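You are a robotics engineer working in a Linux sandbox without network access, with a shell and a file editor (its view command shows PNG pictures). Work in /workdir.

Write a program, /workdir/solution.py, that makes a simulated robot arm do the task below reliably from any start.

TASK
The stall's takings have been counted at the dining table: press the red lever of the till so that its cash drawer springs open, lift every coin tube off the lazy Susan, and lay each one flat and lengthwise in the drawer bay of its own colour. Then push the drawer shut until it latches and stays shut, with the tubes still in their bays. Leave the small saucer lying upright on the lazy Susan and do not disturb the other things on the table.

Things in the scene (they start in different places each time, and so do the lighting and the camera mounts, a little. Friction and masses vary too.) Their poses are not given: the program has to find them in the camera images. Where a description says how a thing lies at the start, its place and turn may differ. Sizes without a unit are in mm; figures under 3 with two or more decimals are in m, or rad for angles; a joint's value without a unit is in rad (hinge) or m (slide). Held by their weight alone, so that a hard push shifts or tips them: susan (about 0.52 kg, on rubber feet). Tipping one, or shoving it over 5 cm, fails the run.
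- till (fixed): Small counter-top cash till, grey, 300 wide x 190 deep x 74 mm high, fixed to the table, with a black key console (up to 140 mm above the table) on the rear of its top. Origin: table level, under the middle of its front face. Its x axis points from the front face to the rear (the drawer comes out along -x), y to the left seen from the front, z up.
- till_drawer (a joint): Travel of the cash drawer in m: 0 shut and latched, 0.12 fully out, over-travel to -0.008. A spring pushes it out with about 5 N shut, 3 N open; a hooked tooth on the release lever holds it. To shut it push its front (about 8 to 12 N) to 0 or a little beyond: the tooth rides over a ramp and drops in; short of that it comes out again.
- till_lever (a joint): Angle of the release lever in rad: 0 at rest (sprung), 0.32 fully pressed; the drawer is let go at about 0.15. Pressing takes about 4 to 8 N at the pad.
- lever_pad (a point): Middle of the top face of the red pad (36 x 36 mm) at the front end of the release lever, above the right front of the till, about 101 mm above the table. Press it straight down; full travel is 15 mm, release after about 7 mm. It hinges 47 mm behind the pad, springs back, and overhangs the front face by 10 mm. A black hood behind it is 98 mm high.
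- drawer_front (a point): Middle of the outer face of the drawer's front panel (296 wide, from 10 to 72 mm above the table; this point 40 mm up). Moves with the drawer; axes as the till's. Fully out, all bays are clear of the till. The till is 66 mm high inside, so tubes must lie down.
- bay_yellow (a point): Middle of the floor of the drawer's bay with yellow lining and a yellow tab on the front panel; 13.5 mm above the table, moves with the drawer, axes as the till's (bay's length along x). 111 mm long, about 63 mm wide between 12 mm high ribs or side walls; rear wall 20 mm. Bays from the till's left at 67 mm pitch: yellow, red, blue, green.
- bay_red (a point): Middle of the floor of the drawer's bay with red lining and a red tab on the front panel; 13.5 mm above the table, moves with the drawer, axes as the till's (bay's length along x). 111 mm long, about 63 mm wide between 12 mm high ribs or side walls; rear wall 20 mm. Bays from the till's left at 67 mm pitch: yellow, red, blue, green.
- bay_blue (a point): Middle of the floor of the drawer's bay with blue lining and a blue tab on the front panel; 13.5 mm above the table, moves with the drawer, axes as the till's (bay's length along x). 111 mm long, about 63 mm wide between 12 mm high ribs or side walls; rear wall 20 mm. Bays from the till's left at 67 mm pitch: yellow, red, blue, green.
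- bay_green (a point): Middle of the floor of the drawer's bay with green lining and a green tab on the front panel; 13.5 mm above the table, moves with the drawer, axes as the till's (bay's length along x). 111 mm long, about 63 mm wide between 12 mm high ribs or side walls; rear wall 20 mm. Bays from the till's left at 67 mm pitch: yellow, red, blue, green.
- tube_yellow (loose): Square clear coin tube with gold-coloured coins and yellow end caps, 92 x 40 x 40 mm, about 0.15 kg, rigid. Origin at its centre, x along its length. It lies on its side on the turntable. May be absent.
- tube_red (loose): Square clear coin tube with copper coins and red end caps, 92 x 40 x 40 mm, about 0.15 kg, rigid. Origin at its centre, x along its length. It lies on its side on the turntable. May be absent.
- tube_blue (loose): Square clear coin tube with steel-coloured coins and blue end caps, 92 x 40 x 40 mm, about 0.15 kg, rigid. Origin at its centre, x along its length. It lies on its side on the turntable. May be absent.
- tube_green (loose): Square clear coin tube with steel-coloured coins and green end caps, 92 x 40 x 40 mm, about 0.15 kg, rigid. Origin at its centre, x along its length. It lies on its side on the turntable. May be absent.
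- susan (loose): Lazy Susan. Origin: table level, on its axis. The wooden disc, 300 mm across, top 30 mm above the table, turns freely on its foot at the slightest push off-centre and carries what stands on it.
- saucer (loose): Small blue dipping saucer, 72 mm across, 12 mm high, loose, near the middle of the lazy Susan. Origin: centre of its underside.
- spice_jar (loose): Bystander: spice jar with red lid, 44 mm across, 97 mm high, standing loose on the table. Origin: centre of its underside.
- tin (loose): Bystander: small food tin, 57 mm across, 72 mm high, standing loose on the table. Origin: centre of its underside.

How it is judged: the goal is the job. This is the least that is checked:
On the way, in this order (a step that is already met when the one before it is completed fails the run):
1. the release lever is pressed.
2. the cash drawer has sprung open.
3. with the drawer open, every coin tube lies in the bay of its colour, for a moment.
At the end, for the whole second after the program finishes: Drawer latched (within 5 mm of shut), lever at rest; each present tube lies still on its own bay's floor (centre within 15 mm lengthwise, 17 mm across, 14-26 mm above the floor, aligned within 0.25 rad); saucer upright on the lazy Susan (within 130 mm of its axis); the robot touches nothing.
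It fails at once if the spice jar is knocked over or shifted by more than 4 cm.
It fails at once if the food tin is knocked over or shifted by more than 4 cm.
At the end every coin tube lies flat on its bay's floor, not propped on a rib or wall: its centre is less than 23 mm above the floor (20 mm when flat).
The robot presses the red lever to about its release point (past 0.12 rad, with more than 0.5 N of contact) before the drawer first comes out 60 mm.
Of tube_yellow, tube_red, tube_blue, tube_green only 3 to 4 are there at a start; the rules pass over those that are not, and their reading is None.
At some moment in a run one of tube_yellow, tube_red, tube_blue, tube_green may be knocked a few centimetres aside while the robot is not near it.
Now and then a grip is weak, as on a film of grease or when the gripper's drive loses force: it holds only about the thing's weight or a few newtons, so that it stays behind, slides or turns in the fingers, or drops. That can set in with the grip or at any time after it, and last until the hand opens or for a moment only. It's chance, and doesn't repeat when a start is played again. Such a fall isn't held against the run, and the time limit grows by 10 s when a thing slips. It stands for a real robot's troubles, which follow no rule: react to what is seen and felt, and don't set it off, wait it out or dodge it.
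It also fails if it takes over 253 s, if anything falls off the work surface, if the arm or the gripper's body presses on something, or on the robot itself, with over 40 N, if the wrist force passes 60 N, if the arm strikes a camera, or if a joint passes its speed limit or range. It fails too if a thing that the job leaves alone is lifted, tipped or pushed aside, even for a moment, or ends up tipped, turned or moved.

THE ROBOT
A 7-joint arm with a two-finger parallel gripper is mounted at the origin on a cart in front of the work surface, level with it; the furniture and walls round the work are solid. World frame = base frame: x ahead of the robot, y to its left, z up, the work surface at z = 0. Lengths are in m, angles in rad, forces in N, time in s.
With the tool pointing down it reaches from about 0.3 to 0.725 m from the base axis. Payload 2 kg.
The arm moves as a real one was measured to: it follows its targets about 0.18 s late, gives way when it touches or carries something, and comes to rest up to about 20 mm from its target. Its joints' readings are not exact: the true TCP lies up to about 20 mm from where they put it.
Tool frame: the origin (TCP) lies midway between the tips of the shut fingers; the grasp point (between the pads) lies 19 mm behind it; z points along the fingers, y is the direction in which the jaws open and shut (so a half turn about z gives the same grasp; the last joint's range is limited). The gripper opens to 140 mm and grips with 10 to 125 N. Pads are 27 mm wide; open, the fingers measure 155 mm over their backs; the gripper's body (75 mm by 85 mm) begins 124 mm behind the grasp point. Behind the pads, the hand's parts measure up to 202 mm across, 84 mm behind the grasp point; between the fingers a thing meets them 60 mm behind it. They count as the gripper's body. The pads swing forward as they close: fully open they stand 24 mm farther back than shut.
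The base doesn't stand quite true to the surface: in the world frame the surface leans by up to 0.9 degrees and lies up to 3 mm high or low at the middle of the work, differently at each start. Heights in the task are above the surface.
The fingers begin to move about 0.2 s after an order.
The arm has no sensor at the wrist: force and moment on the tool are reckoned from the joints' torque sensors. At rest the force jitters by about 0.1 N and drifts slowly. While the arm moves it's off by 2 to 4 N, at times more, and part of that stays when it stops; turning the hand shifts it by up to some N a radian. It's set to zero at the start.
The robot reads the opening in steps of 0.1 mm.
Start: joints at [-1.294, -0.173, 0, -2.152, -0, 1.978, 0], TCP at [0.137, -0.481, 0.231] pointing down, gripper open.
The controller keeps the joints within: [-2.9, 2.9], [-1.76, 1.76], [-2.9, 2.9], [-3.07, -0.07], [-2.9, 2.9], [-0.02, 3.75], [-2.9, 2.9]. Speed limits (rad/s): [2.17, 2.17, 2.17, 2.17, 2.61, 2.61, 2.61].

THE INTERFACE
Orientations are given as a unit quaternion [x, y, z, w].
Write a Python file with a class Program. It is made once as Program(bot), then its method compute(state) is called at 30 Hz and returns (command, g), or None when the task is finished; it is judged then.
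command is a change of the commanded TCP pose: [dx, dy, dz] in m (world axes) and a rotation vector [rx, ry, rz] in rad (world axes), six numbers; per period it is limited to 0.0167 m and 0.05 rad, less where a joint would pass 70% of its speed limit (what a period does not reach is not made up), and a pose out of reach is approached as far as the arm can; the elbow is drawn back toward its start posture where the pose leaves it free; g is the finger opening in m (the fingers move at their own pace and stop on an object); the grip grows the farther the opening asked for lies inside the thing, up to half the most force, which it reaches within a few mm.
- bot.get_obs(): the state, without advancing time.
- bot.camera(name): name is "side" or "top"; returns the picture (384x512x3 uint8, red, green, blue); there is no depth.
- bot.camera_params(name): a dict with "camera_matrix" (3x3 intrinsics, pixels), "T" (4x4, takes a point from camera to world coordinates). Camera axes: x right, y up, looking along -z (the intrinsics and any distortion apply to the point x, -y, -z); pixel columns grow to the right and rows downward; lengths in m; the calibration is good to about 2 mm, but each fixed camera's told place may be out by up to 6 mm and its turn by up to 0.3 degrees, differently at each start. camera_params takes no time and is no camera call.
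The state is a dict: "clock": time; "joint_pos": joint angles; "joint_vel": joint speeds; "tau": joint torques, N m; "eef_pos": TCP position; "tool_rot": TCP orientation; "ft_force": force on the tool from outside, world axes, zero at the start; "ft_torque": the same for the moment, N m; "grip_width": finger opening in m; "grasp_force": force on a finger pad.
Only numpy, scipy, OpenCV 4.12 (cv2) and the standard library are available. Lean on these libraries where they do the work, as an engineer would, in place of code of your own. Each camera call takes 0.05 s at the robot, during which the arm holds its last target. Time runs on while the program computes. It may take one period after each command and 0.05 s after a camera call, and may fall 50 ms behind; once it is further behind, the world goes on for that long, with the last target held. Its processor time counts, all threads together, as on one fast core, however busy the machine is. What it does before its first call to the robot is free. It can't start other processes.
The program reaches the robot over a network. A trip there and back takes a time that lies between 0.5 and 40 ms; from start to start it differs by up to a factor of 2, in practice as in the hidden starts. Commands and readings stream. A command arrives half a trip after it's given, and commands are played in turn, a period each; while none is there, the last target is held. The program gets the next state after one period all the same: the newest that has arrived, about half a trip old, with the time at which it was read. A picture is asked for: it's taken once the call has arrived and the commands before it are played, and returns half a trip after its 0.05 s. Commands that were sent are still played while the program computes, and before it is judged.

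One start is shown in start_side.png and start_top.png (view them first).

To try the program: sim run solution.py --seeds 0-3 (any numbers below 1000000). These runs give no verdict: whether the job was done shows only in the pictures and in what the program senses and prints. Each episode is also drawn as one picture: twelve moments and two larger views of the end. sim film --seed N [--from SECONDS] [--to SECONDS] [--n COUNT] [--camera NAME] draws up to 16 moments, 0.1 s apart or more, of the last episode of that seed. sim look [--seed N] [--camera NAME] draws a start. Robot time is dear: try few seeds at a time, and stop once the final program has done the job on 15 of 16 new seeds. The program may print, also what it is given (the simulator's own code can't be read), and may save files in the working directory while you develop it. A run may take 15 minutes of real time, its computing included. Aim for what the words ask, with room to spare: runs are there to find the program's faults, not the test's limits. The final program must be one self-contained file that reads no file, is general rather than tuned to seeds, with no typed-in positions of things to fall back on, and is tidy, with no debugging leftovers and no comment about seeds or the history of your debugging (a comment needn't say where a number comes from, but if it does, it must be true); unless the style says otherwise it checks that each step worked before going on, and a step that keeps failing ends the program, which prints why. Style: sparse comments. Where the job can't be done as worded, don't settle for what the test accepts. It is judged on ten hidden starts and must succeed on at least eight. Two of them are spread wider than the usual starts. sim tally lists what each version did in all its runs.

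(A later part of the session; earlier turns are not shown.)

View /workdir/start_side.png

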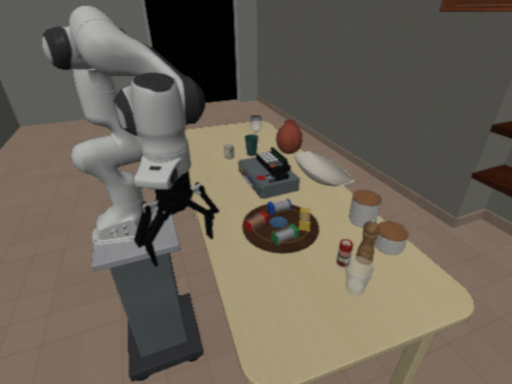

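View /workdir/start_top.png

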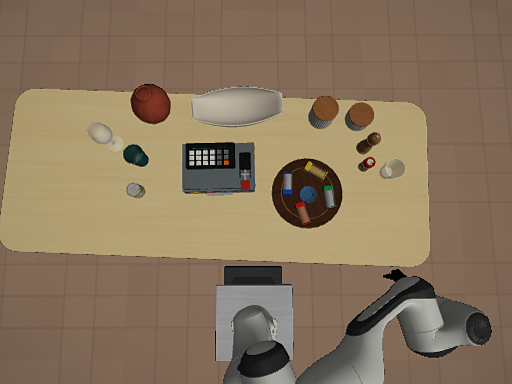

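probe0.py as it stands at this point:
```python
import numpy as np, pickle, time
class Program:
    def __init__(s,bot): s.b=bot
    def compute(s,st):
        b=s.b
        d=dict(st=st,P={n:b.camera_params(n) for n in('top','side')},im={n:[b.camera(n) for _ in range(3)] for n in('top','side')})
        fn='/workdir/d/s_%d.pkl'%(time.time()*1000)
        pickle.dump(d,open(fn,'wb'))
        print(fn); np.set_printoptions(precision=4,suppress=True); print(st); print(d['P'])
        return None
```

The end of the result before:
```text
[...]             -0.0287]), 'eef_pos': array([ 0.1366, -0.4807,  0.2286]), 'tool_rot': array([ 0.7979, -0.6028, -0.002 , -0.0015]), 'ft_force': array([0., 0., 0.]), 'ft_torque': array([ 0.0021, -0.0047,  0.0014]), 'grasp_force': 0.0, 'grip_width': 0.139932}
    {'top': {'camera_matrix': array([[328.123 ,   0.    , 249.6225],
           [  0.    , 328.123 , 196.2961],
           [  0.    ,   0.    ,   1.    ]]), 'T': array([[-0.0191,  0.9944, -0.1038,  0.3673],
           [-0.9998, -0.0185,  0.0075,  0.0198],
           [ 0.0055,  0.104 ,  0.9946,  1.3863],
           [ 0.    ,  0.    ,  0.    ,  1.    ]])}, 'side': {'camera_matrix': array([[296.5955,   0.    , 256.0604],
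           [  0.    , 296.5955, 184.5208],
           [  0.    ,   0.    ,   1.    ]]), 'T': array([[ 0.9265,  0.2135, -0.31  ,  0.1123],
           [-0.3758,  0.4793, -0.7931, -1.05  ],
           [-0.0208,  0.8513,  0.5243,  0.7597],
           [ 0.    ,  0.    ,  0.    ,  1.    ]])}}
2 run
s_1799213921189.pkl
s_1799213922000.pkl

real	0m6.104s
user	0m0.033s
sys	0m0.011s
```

```bash
cd /workdir; sed -i 's/print(fn);.*/print(fn)/' probe0.py; sim run probe0.py --seeds 2-19 > o.txt; python3 - <<'E'
import re,os
t=open('o.txt').read()
for s,f in re.findall(r'seed (\d+):.*?(/workdir/d/s_\d+.pkl)',t,re.S): os.rename(f,f'd/start{s}.pkl')
os.rename('d/s_1799213922000.pkl','d/start0.pkl');os.rename('d/s_1799213921189.pkl','d/start1.pkl')
E
ls d
cat > lib.py <<'E'
import numpy as np,cv2,pickle
np.set_printoptions(precision=4,suppress=True,linewidth=160)
def load(n): return pickle.load(open(f'/workdir/d/{n}.pkl','rb'))
def proj(P,X):
    T=P['T'];K=P['camera_matrix'];c=(np.asarray(X)-T[:3,3])@T[:3,:3]
    return np.stack([K[0,2]+K[0,0]*c[...,0]/-c[...,2],K[1,2]+K[1,1]*c[...,1]/c[...,2]],-1)
def ortho(P,im,c,z,half,res=0.001,yaw=0):
    a=np.arange(half,-half,-res);u,v=np.meshgrid(a,a,indexing='ij')
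    X=np.stack([c[0]+u*np.cos(yaw)-v*np.sin(yaw),c[1]+u*np.sin(yaw)+v*np.cos(yaw),np.full_like(u,z)],-1)
    p=proj(P,X).astype('f4');return cv2.remap(im,p[...,0],p[...,1],cv2.INTER_CUBIC)
def show(im,n='z1.png'): cv2.imwrite('/workdir/'+n,np.clip(im,0,255).astype('u1')[...,::-1])
E
python3 -c "
from lib import *
o=[]
for s in (0,3,6,13):
    d=load(f'start{s}');a=np.array(d['im']['top'],float);print(a.std(0).mean(),np.array(d['im']['side'],float).std(0).mean())
    o.append(ortho(d['P']['top'],a.mean(0).astype('f4'),(.55,0),.07,.45)[200:700])
show(np.vstack([np.hstack(o[:2]),np.hstack(o[2:])]))"
```

View /workdir/z1.png

```text
start0.pkl
start1.pkl
start10.pkl
start11.pkl
start12.pkl
start13.pkl
start14.pkl
start15.pkl
start16.pkl
start17.pkl
start18.pkl
start19.pkl
start2.pkl
start3.pkl
start4.pkl
start5.pkl
start6.pkl
start7.pkl
start8.pkl
start9.pkl
0.3712789754647286 0.5609418674661134
0.37374842665695246 0.573133595286223
0.37965841259907684 0.5809332577049483
0.3724459743352166 0.5566286557562784
```

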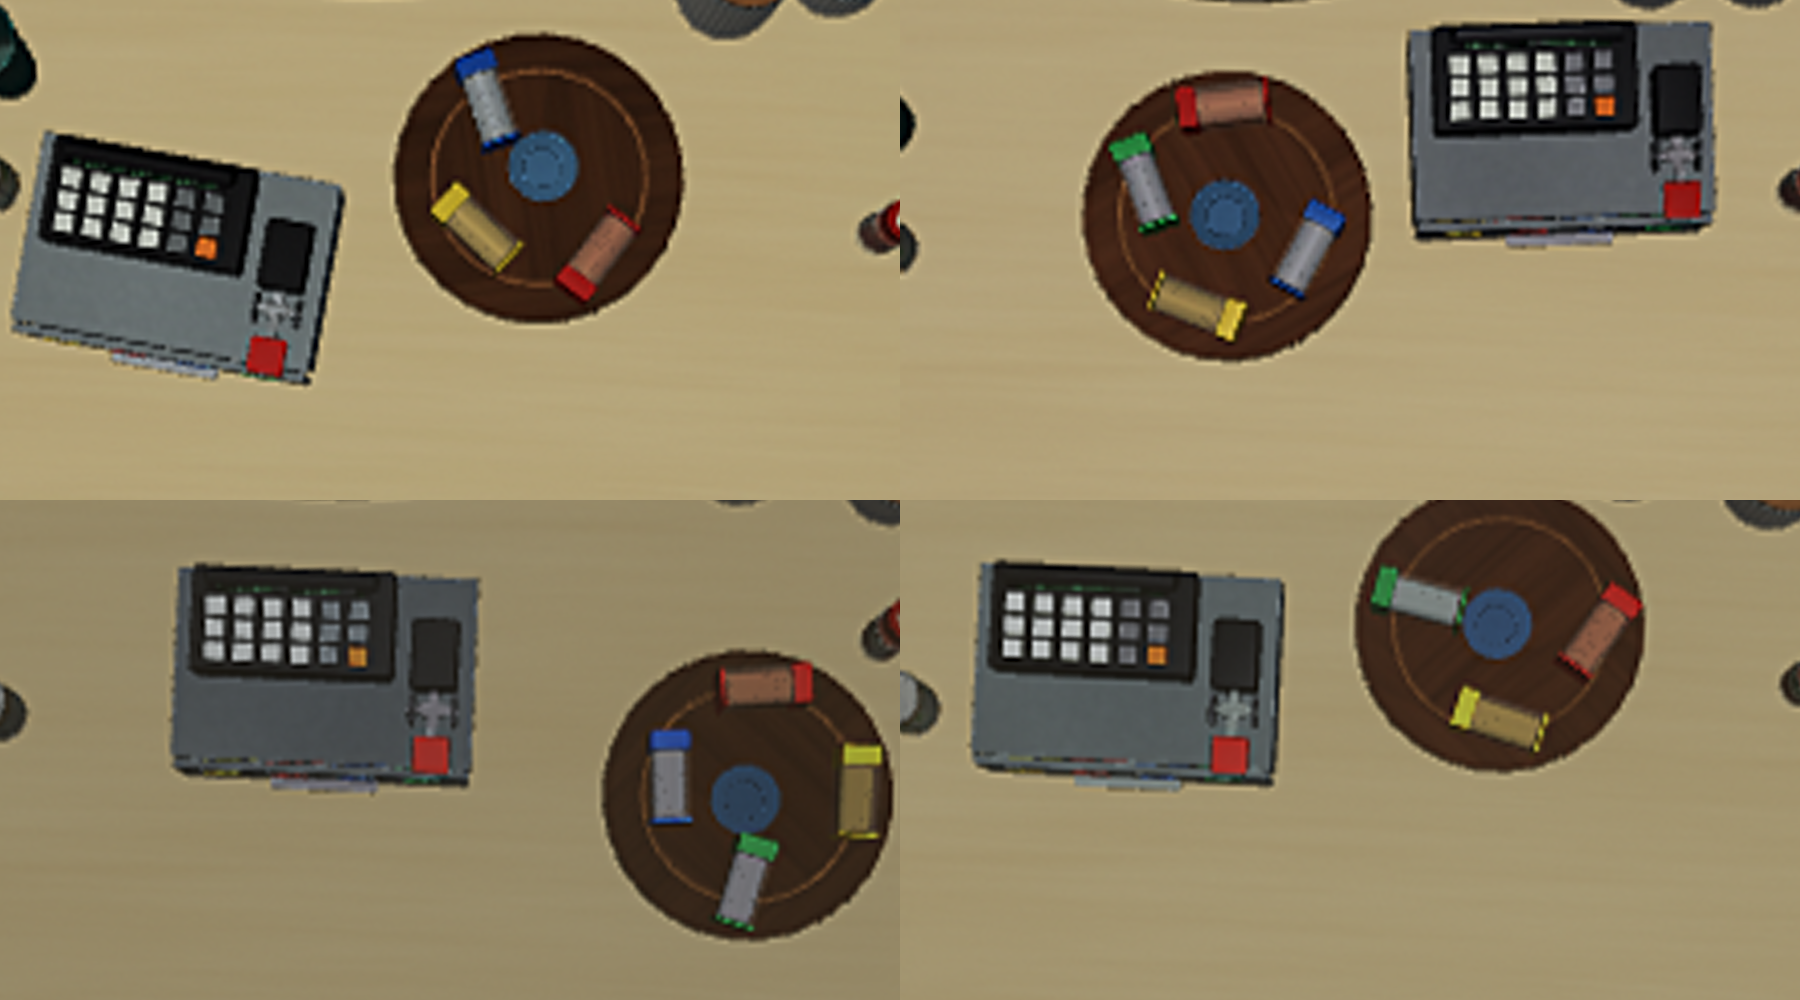

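```bash
cd /workdir; cat > base.py <<'E'
import numpy as np, pickle, time
from scipy.spatial.transform import Rotation as Rot
def down(yaw): return Rot.from_euler('z',yaw)*Rot.from_euler('x',np.pi)
class Base:
    def __init__(s,bot):
        s.b=bot; s.st=bot.get_obs(); s.p=s.st['eef_pos'].copy(); s.R=Rot.from_quat(s.st['tool_rot']); s.g=.14
        s.log=[]; s.shots=[]; s.gen=s.run(); s.P={n:bot.camera_params(n) for n in('top','side')}
    def compute(s,st):
        s.st=st; s.log.append(dict(st,cp=s.p.copy(),cq=s.R.as_quat(),g=s.g))
        try: c=next(s.gen)
        except StopIteration:
            fn='/workdir/d/r_%d.pkl'%(time.time()*1000); pickle.dump(dict(log=s.log,shots=s.shots,P=s.P),open(fn,'wb')); print(fn); return None
        return c,s.g
    def shot(s,tag=''): s.shots.append(dict(tag=tag,st=s.st,top=s.b.camera('top'),side=s.b.camera('side')))
    def to(s,p,R):
        c=np.r_[p-s.p,(R*s.R.inv()).as_rotvec()]; s.p=np.array(p,float); s.R=R; return c
    def wait(s,t):
        for _ in range(int(t*30)): yield np.zeros(6)
    def move(s,p,R=None,v=.25,w=.8):
        R=s.R if R is None else R; p0,R0=s.p.copy(),s.R; d=np.array(p)-p0; r=(R*R0.inv()).as_rotvec()
        n=int(max(np.linalg.norm(d)/v,np.linalg.norm(r)/w,.2)*45)
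        for i in range(1,n+1):
            a=i/n;a=a*a*(3-2*a); yield s.to(p0+a*d,Rot.from_rotvec(a*r)*R0)
E
cat base.py > p1.py; cat >> p1.py <<'E'
class Program(Base):
    def run(s):
        s.shot('bg')
        yield from s.move([.3,-.3,.23],down(-.6))
        for p,yaw,g in [((.4,-.2,.16),0,.14),((.4,-.2,.16),0,0),((.4,-.2,.16),-1.2,.14),((.55,-.2,.17),0,.14),((.72,-.2,.17),0,.14),((.55,0,.18),0,.14),((.35,.0,.16),0,.14),((.35,.25,.16),0,.14),((.35,.25,.16),0,.07),((.35,.25,.16),0,.04),((.35,.25,.16),1.5,.14),((.55,.25,.18),0,.14)]:
            s.g=g
            yield from s.move(p,down(yaw)); yield from s.wait(1.3); s.shot()
            print(np.round(s.st['eef_pos']-s.p,4),np.round((Rot.from_quat(s.st['tool_rot'])*s.R.inv()).as_rotvec(),4),np.round(s.st['ft_force'],1),np.round(s.st['joint_pos'],2))
E
cat > run.sh <<'E'
#!/bin/bash
# run.sh prog seeds tag
sim run $1 --seeds $2 > o.txt; cat o.txt
python3 - <<P
import re,os
t=open('o.txt').read()
for blk in re.split(r'(?m)^(?=seed \d+:)',t):
    m=re.search(r'seed (\d+):.*?(/workdir/d/r_\d+.pkl)',blk,re.S)
    if m: os.rename(m[2],f'd/$3_{m[1]}.pkl')
P
E
chmod +x run.sh; ./run.sh p1.py 0 p1
python3 -c "
from lib import *
d=load('p1_0');S=d['shots'][1:]
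for n in('top','side'):
  o=[]
  for s in S:
    u,v=proj(d['P'][n],s['st']['eef_pos']).astype(int);im=cv2.copyMakeBorder(s[n],100,100,100,100,0)
    c=cv2.resize(im[v+100-75:v+100+35 ,u+45:u+155] if n=='side' else im[v+45:v+155,u+45:u+155],None,fx=4,fy=4,interpolation=cv2.INTER_CUBIC)
    q=(proj(d['P'][n],s['st']['eef_pos'])-[u-55,v-(75 if n=='side' else 55)]+.5)*4
    cv2.circle(c,tuple(q.astype(int)),3,(255,0,255),-1);o.append(c)
  show(np.vstack([np.hstack(o[i:i+4]) for i in(0,4,8)]),'z1.png' if n=='top' else 'z2.png')"
```

View /workdir/z1.png

View /workdir/z2.png

```text
seed 0: ran (37.26 s)
  peaks (forces smoothed over 0.04 s; joint_speed as a share of its limit): {'wrist_N': 1.25, 'joint_speed': 0.56}
  printed:
    [-0.0037  0.0042  0.0004] [ 0.0163  0.0064 -0.0147] [-5.3 -1.9 -1.2] [-0.62 -0.28  0.15 -2.44  0.06  2.15 -0.5 ]
    [-0.0037  0.0038  0.0013] [ 0.0174  0.0042 -0.0024] [-5.5 -2.  -1.5] [-0.56 -0.28  0.09 -2.44  0.04  2.15 -0.5 ]
    [-0.0043  0.0028  0.0012] [0.0116 0.0075 0.0131] [-0.7  0.8  0.2] [-0.57 -0.28  0.1  -2.44  0.04  2.15  0.69]
    [ 0.0016  0.0021 -0.0034] [ 0.0048 -0.0239 -0.0192] [-3.4 -1.4 -1.5] [-0.4   0.11  0.05 -1.99  0.01  2.12 -0.33]
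    [ 0.0021  0.0006 -0.0033] [ 0.0106 -0.0204  0.0153] [-5.4 -2.5 -1.7] [-0.3   0.68  0.04 -1.13 -0.01  1.83 -0.29]
    [ 0.0007 -0.003  -0.0022] [-0.0031  0.0181  0.0186] [-5.3 -2.9 -2.2] [-0.08  0.04  0.07 -2.05 -0.01  2.06 -0.02]
    [-0.0012 -0.0048  0.0008] [-0.0117  0.0135  0.0057] [-4.  -0.8 -0.3] [-0.03 -0.58  0.03 -2.7   0.01  2.1  -0.02]
    [-0.0076 -0.0045 -0.0004] [-0.0008  0.01    0.0132] [-4.8 -1.7 -0.8] [ 0.39 -0.35  0.22 -2.51  0.09  2.15  0.53]
    [-0.0077 -0.0044 -0.0004] [-0.0006  0.011   0.0134] [-4.7 -2.1 -0.6] [ 0.49 -0.34  0.13 -2.51  0.06  2.16  0.56]
    [-0.0078 -0.0044 -0.0004] [-0.0005  0.0114  0.0136] [-4.8 -2.3 -0.6] [ 0.54 -0.34  0.08 -2.51  0.04  2.16  0.58]
    [-0.0089 -0.003  -0.0011] [ 0.0018  0.0145 -0.0151] [-2.  -6.7 -0.1] [ 0.71 -0.34 -0.09 -2.51 -0.02  2.16 -0.84]
    [ 0.0023 -0.0032 -0.0032] [-0.0041 -0.0253  0.0212] [-5.4 -1.8  0.1] [ 0.48  0.16 -0.06 -1.9  -0.01  2.08  0.41]
    /workdir/d/r_1799214047507.pkl
seed 0 drawn, picture: /workdir/pics/film_21_0.png
1 run
```

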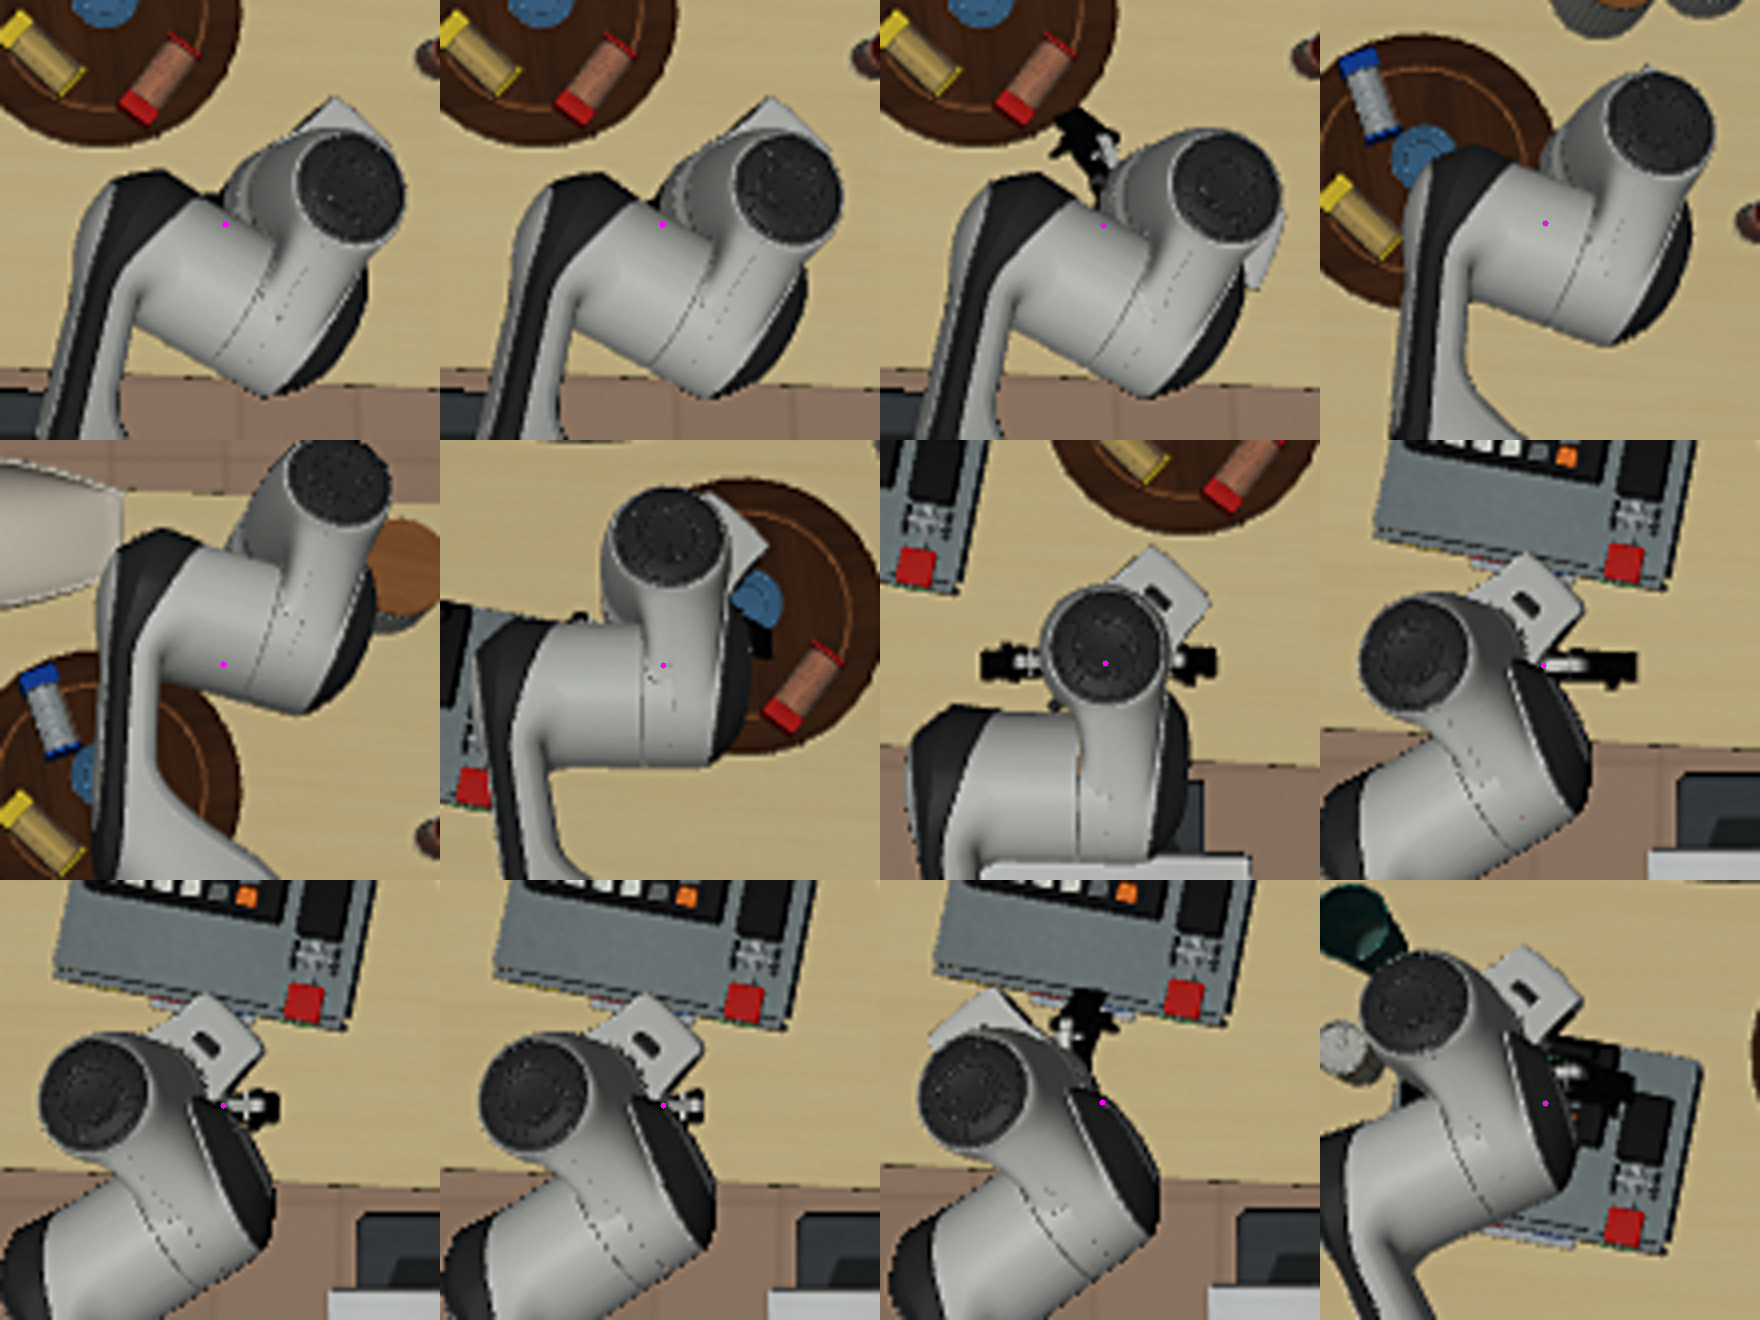

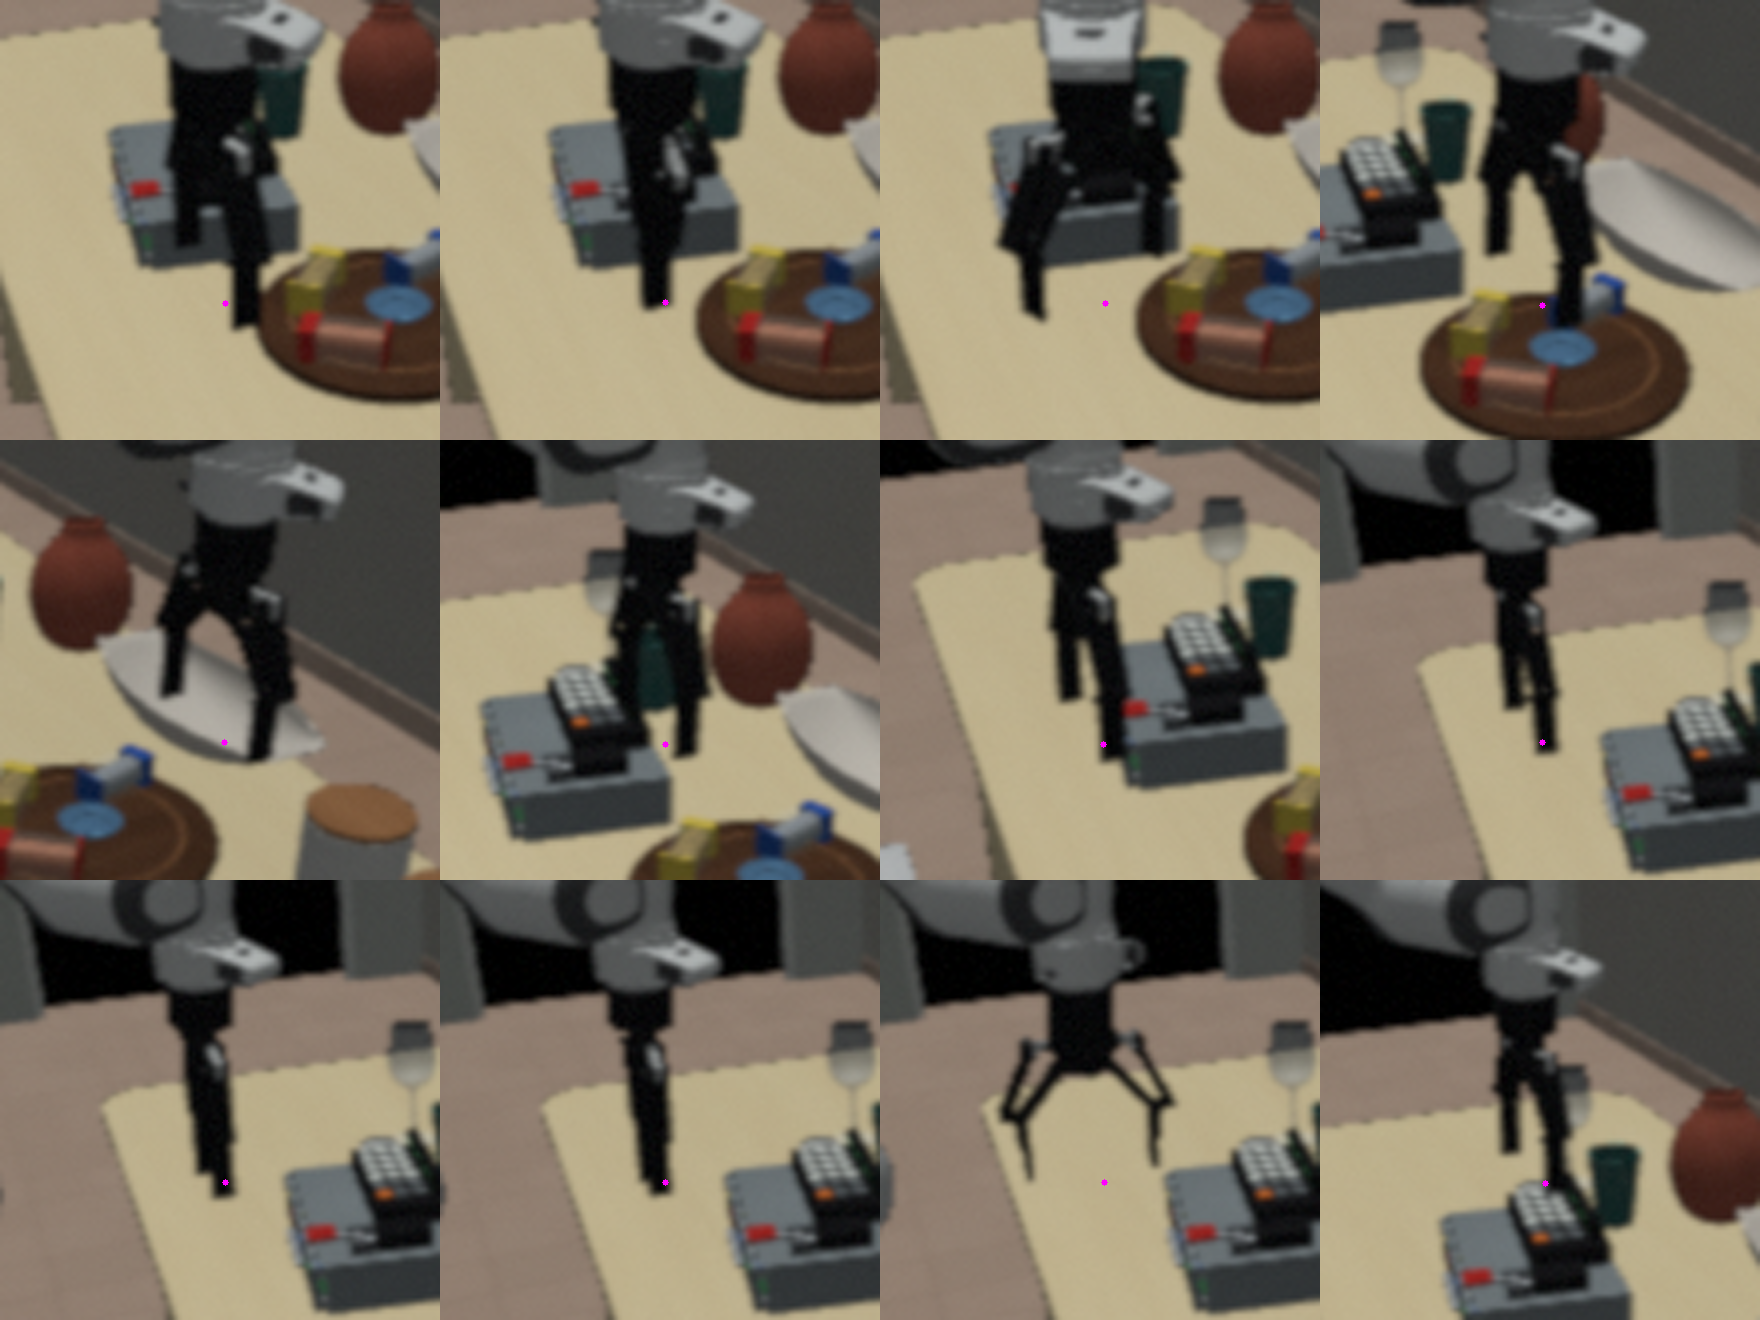

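```bash
cd /workdir; cat >> lib.py <<'E'
from scipy.spatial.transform import Rotation as Rot
DH=[(0,.333,0),(0,0,-np.pi/2),(0,.316,np.pi/2),(.0825,0,np.pi/2),(-.0825,.384,-np.pi/2),(0,0,np.pi/2),(.088,0,np.pi/2)]
def fk(q):
    T=np.eye(4)
    for (a,d,al),t in zip(DH,q):
        c,s,ca,sa=np.cos(t),np.sin(t),np.cos(al),np.sin(al)
        T=T@np.array([[c,-s,0,a],[s*ca,c*ca,-sa,-d*sa],[s*sa,c*sa,ca,d*ca],[0,0,0,1]])
    return T
E
python3 -c "
from lib import *
d=load('p1_0')
for s in d['shots'][::2]:
    st=s['st'];T=fk(st['joint_pos']);print(T[:3,:3].T@(st['eef_pos']-T[:3,3]),(Rot.from_matrix(T[:3,:3]).inv()*Rot.from_quat(st['tool_rot'])).as_rotvec(),st['grip_width'])
L=d['log']
for l in L[75:200:4]: print(round(l['clock'],2),l['cp'],l['eef_pos']-l['cp'],l['ft_force'],l['grip_width'])
"
cat base.py > p2.py; cat >> p2.py <<'E'
class Program(Base):
    def run(s):
        s.shot('bg'); s.g=0
        for p,yaw,rx,ry in [((.33,-.33,.17),0,0,0),((.35,-.3,.17),0,-.5,0),((.45,-.2,.2),0,0,-.6),((.5,-.2,.2),-1,0,0),((.68,-.2,.2),0,0,0),((.68,-.2,.2),0,0,-.5),((.68,.0,.22),0,0,0),((.68,.2,.22),0,0,0),((.68,.2,.22),0,0,-.5),((.5,.2,.2),1.2,0,0),((.33,.33,.15),0,0,0),((.33,.3,.15),0,.5,0),((.33,.15,.15),0,-.45,0),((.35,.0,.15),0,0,0),((.45,.0,.2),0,0,-.6),((.35,-.15,.15),0,.6,0),((.35,-.15,.15),0,0,0),((.5,-.2,.2),1,0,0),((.5,-.2,.2),-1,0,0),((.33,-.33,.17),0,0,0)]:
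            yield from s.move(p,Rot.from_rotvec([rx,ry,0])*down(yaw),v=.35,w=1.); yield from s.wait(.6); s.shot()
E
./run.sh p2.py 1-3 p2
python3 -c "
from lib import *
d=load('p2_1');S=d['shots'][1:]
for n in('top','side'):
  o=[]
  for s in S:
    u,v=proj(d['P'][n],s['st']['eef_pos']).astype(int);im=cv2.copyMakeBorder(s[n],100,100,100,100,0)
    c=cv2.resize(im[v+100-75:v+100+35 ,u+45:u+155] if n=='side' else im[v+45:v+155,u+45:u+155],None,fx=3,fy=3,interpolation=cv2.INTER_CUBIC)
    q=(proj(d['P'][n],s['st']['eef_pos'])-[u-55,v-(75 if n=='side' else 55)]+.5)*3
    cv2.circle(c,tuple(q.astype(int)),2,(255,0,255),-1);o.append(c)
  show(np.vstack([np.hstack(o[i:i+5]) for i in(0,5,10,15)]),'z1.png' if n=='top' else 'z2.png')"
```

View /workdir/z1.png

View /workdir/z2.png

```text
[-0.     -0.      0.3509] [0. 0. 0.] 0.139932
[ 0.     -0.      0.3509] [ 0.  0. -0.] 0.0
[ 0.     -0.      0.3509] [0. 0. 0.] 0.139932
[ 0.     -0.      0.3509] [ 0.  0. -0.] 0.139932
[-0.     -0.      0.3509] [ 0. -0. -0.] 0.139932
[-0.     -0.      0.3509] [ 0. -0. -0.] 0.04002
[-0.     -0.      0.3509] [ 0. -0.  0.] 0.139932
2.62 [ 0.3997 -0.2003  0.1602] [-0.0162 -0.0109  0.0106] [-3.3672 -0.648  -0.6154] 0.139932
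2.75 [ 0.4  -0.2   0.16] [-0.0079 -0.0016  0.003 ] [-4.7702 -1.7387 -1.346 ] 0.139932
2.88 [ 0.4  -0.2   0.16] [-0.0054  0.0021 -0.0006] [-4.6969 -2.1496 -0.9464] 0.139932
3.02 [ 0.4  -0.2   0.16] [-0.0051  0.0024 -0.0008] [-4.5383 -1.9744 -0.8017] 0.139932
3.15 [ 0.4  -0.2   0.16] [-0.0051  0.0022 -0.0006] [-3.9324 -2.1535 -1.1846] 0.139932
3.28 [ 0.4  -0.2   0.16] [-0.0049  0.0024 -0.0004] [-4.0386 -2.021  -0.6689] 0.139932
3.42 [ 0.4  -0.2   0.16] [-0.0046  0.003  -0.0002] [-4.4592 -2.1572 -0.8382] 0.139932
3.55 [ 0.4  -0.2   0.16] [-0.0042  0.0035  0.    ] [-5.204  -1.5075 -0.6305] 0.139932
3.68 [ 0.4  -0.2   0.16] [-0.0039  0.0039  0.0002] [-5.1193 -1.7196 -1.0511] 0.139932
3.82 [ 0.4  -0.2   0.16] [-0.0038  0.0042  0.0003] [-4.9606 -1.9764 -1.2006] 0.139932
3.95 [ 0.4  -0.2   0.16] [-0.0037  0.0042  0.0004] [-5.3009 -1.9146 -1.1524] 0.139932
4.21 [ 0.4  -0.2   0.16] [-0.0037  0.0042  0.0006] [-5.2286 -1.4359 -1.1953] 0.139932
4.34 [ 0.4  -0.2   0.16] [-0.0037  0.0041  0.0007] [-5.2349 -1.5249 -1.9588] 0.12806399999999998
4.47 [ 0.4  -0.2   0.16] [-0.0037  0.0041  0.0008] [-5.1115 -1.5415 -1.7769] 0.094806
4.61 [ 0.4  -0.2   0.16] [-0.0037  0.004   0.0009] [-5.3072 -1.6507 -1.5084] 0.06141
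4.74 [ 0.4  -0.2   0.16] [-0.0037  0.004   0.0009] [-5.3661 -1.6779 -1.441 ] 0.028013999999999997
4.88 [ 0.4  -0.2   0.16] [-0.0037  0.004   0.001 ] [-5.4538 -1.7337 -1.4288] 0.000276
5.01 [ 0.4  -0.2   0.16] [-0.0037  0.0039  0.0011] [-5.527  -1.6804 -1.7115] 0.0
5.14 [ 0.4  -0.2   0.16] [-0.0037  0.0039  0.0011] [-5.4901 -1.8529 -1.6284] 0.0
5.28 [ 0.4  -0.2   0.16] [-0.0037  0.0039  0.0012] [-5.6524 -1.9857 -1.3542] 0.0
5.41 [ 0.4  -0.2   0.16] [-0.0037  0.0039  0.0013] [-5.5541 -1.809  -1.4231] 0.0
5.54 [ 0.4  -0.2   0.16] [-0.0037  0.0038  0.0013] [-5.5135 -2.0667 -1.5501] 0.0
5.67 [ 0.4  -0.2   0.16] [-0.0037  0.0038  0.0013] [-5.5262 -2.0027 -1.4736] 0.0
5.93 [ 0.4  -0.2   0.16] [-0.0037  0.0038  0.0014] [-5.4605 -1.9138 -1.5767] 0.0
6.07 [ 0.4  -0.2   0.16] [-0.0038  0.0037  0.0014] [-5.2766 -1.608  -1.7124] 0.012006
6.2 [ 0.4  -0.2   0.16] [-0.0039  0.0033  0.0014] [-4.4115 -1.6496 -1.7062] 0.045264
6.33 [ 0.4  -0.2   0.16] [-0.0039  0.0033  0.0014] [-4.2157 -0.6734 -1.7043] 0.07866
6.47 [ 0.4  -0.2   0.16] [-0.0039  0.0033  0.0014] [-4.7503 -0.7764 -0.4918] 0.11191799999999999
6.6 [ 0.4  -0.2   0.16] [-0.0039  0.0033  0.0014] [-4.5062 -1.0346 -0.2933] 0.139656
6.73 [ 0.4  -0.2   0.16] [-0.004   0.0033  0.0014] [-3.9023  0.2929 -1.5711] 0.139932
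6.87 [ 0.4  -0.2   0.16] [-0.0039  0.0035  0.0014] [-5.4215  1.4375 -1.8569] 0.139932
7.0 [ 0.4  -0.2   0.16] [-0.0035  0.0042  0.0014] [-4.9834  0.2299 -1.6089] 0.139932
seed 1: ran (41.58 s)
  peaks (forces smoothed over 0.04 s; joint_speed as a share of its limit): {'wrist_N': 5.08, 'joint_speed': 0.63}
  printed:
    /workdir/d/r_1799214139737.pkl
seed 2: ran (41.53 s)
  peaks (forces smoothed over 0.04 s; joint_speed as a share of its limit): {'wrist_N': 5.03, 'joint_speed': 0.63}
  printed:
    /workdir/d/r_1799214152315.pkl
seed 3: ran (41.72 s)
  peaks (forces smoothed over 0.04 s; joint_speed as a share of its limit): {'wrist_N': 5.11, 'joint_speed': 0.63}
  printed:
    /workdir/d/r_1799214142086.pkl
seed 1 drawn, picture: /workdir/pics/film_24_1.png
seed 2 drawn, picture: /workdir/pics/film_24_2.png
seed 3 drawn, picture: /workdir/pics/film_24_3.png
3 run
```

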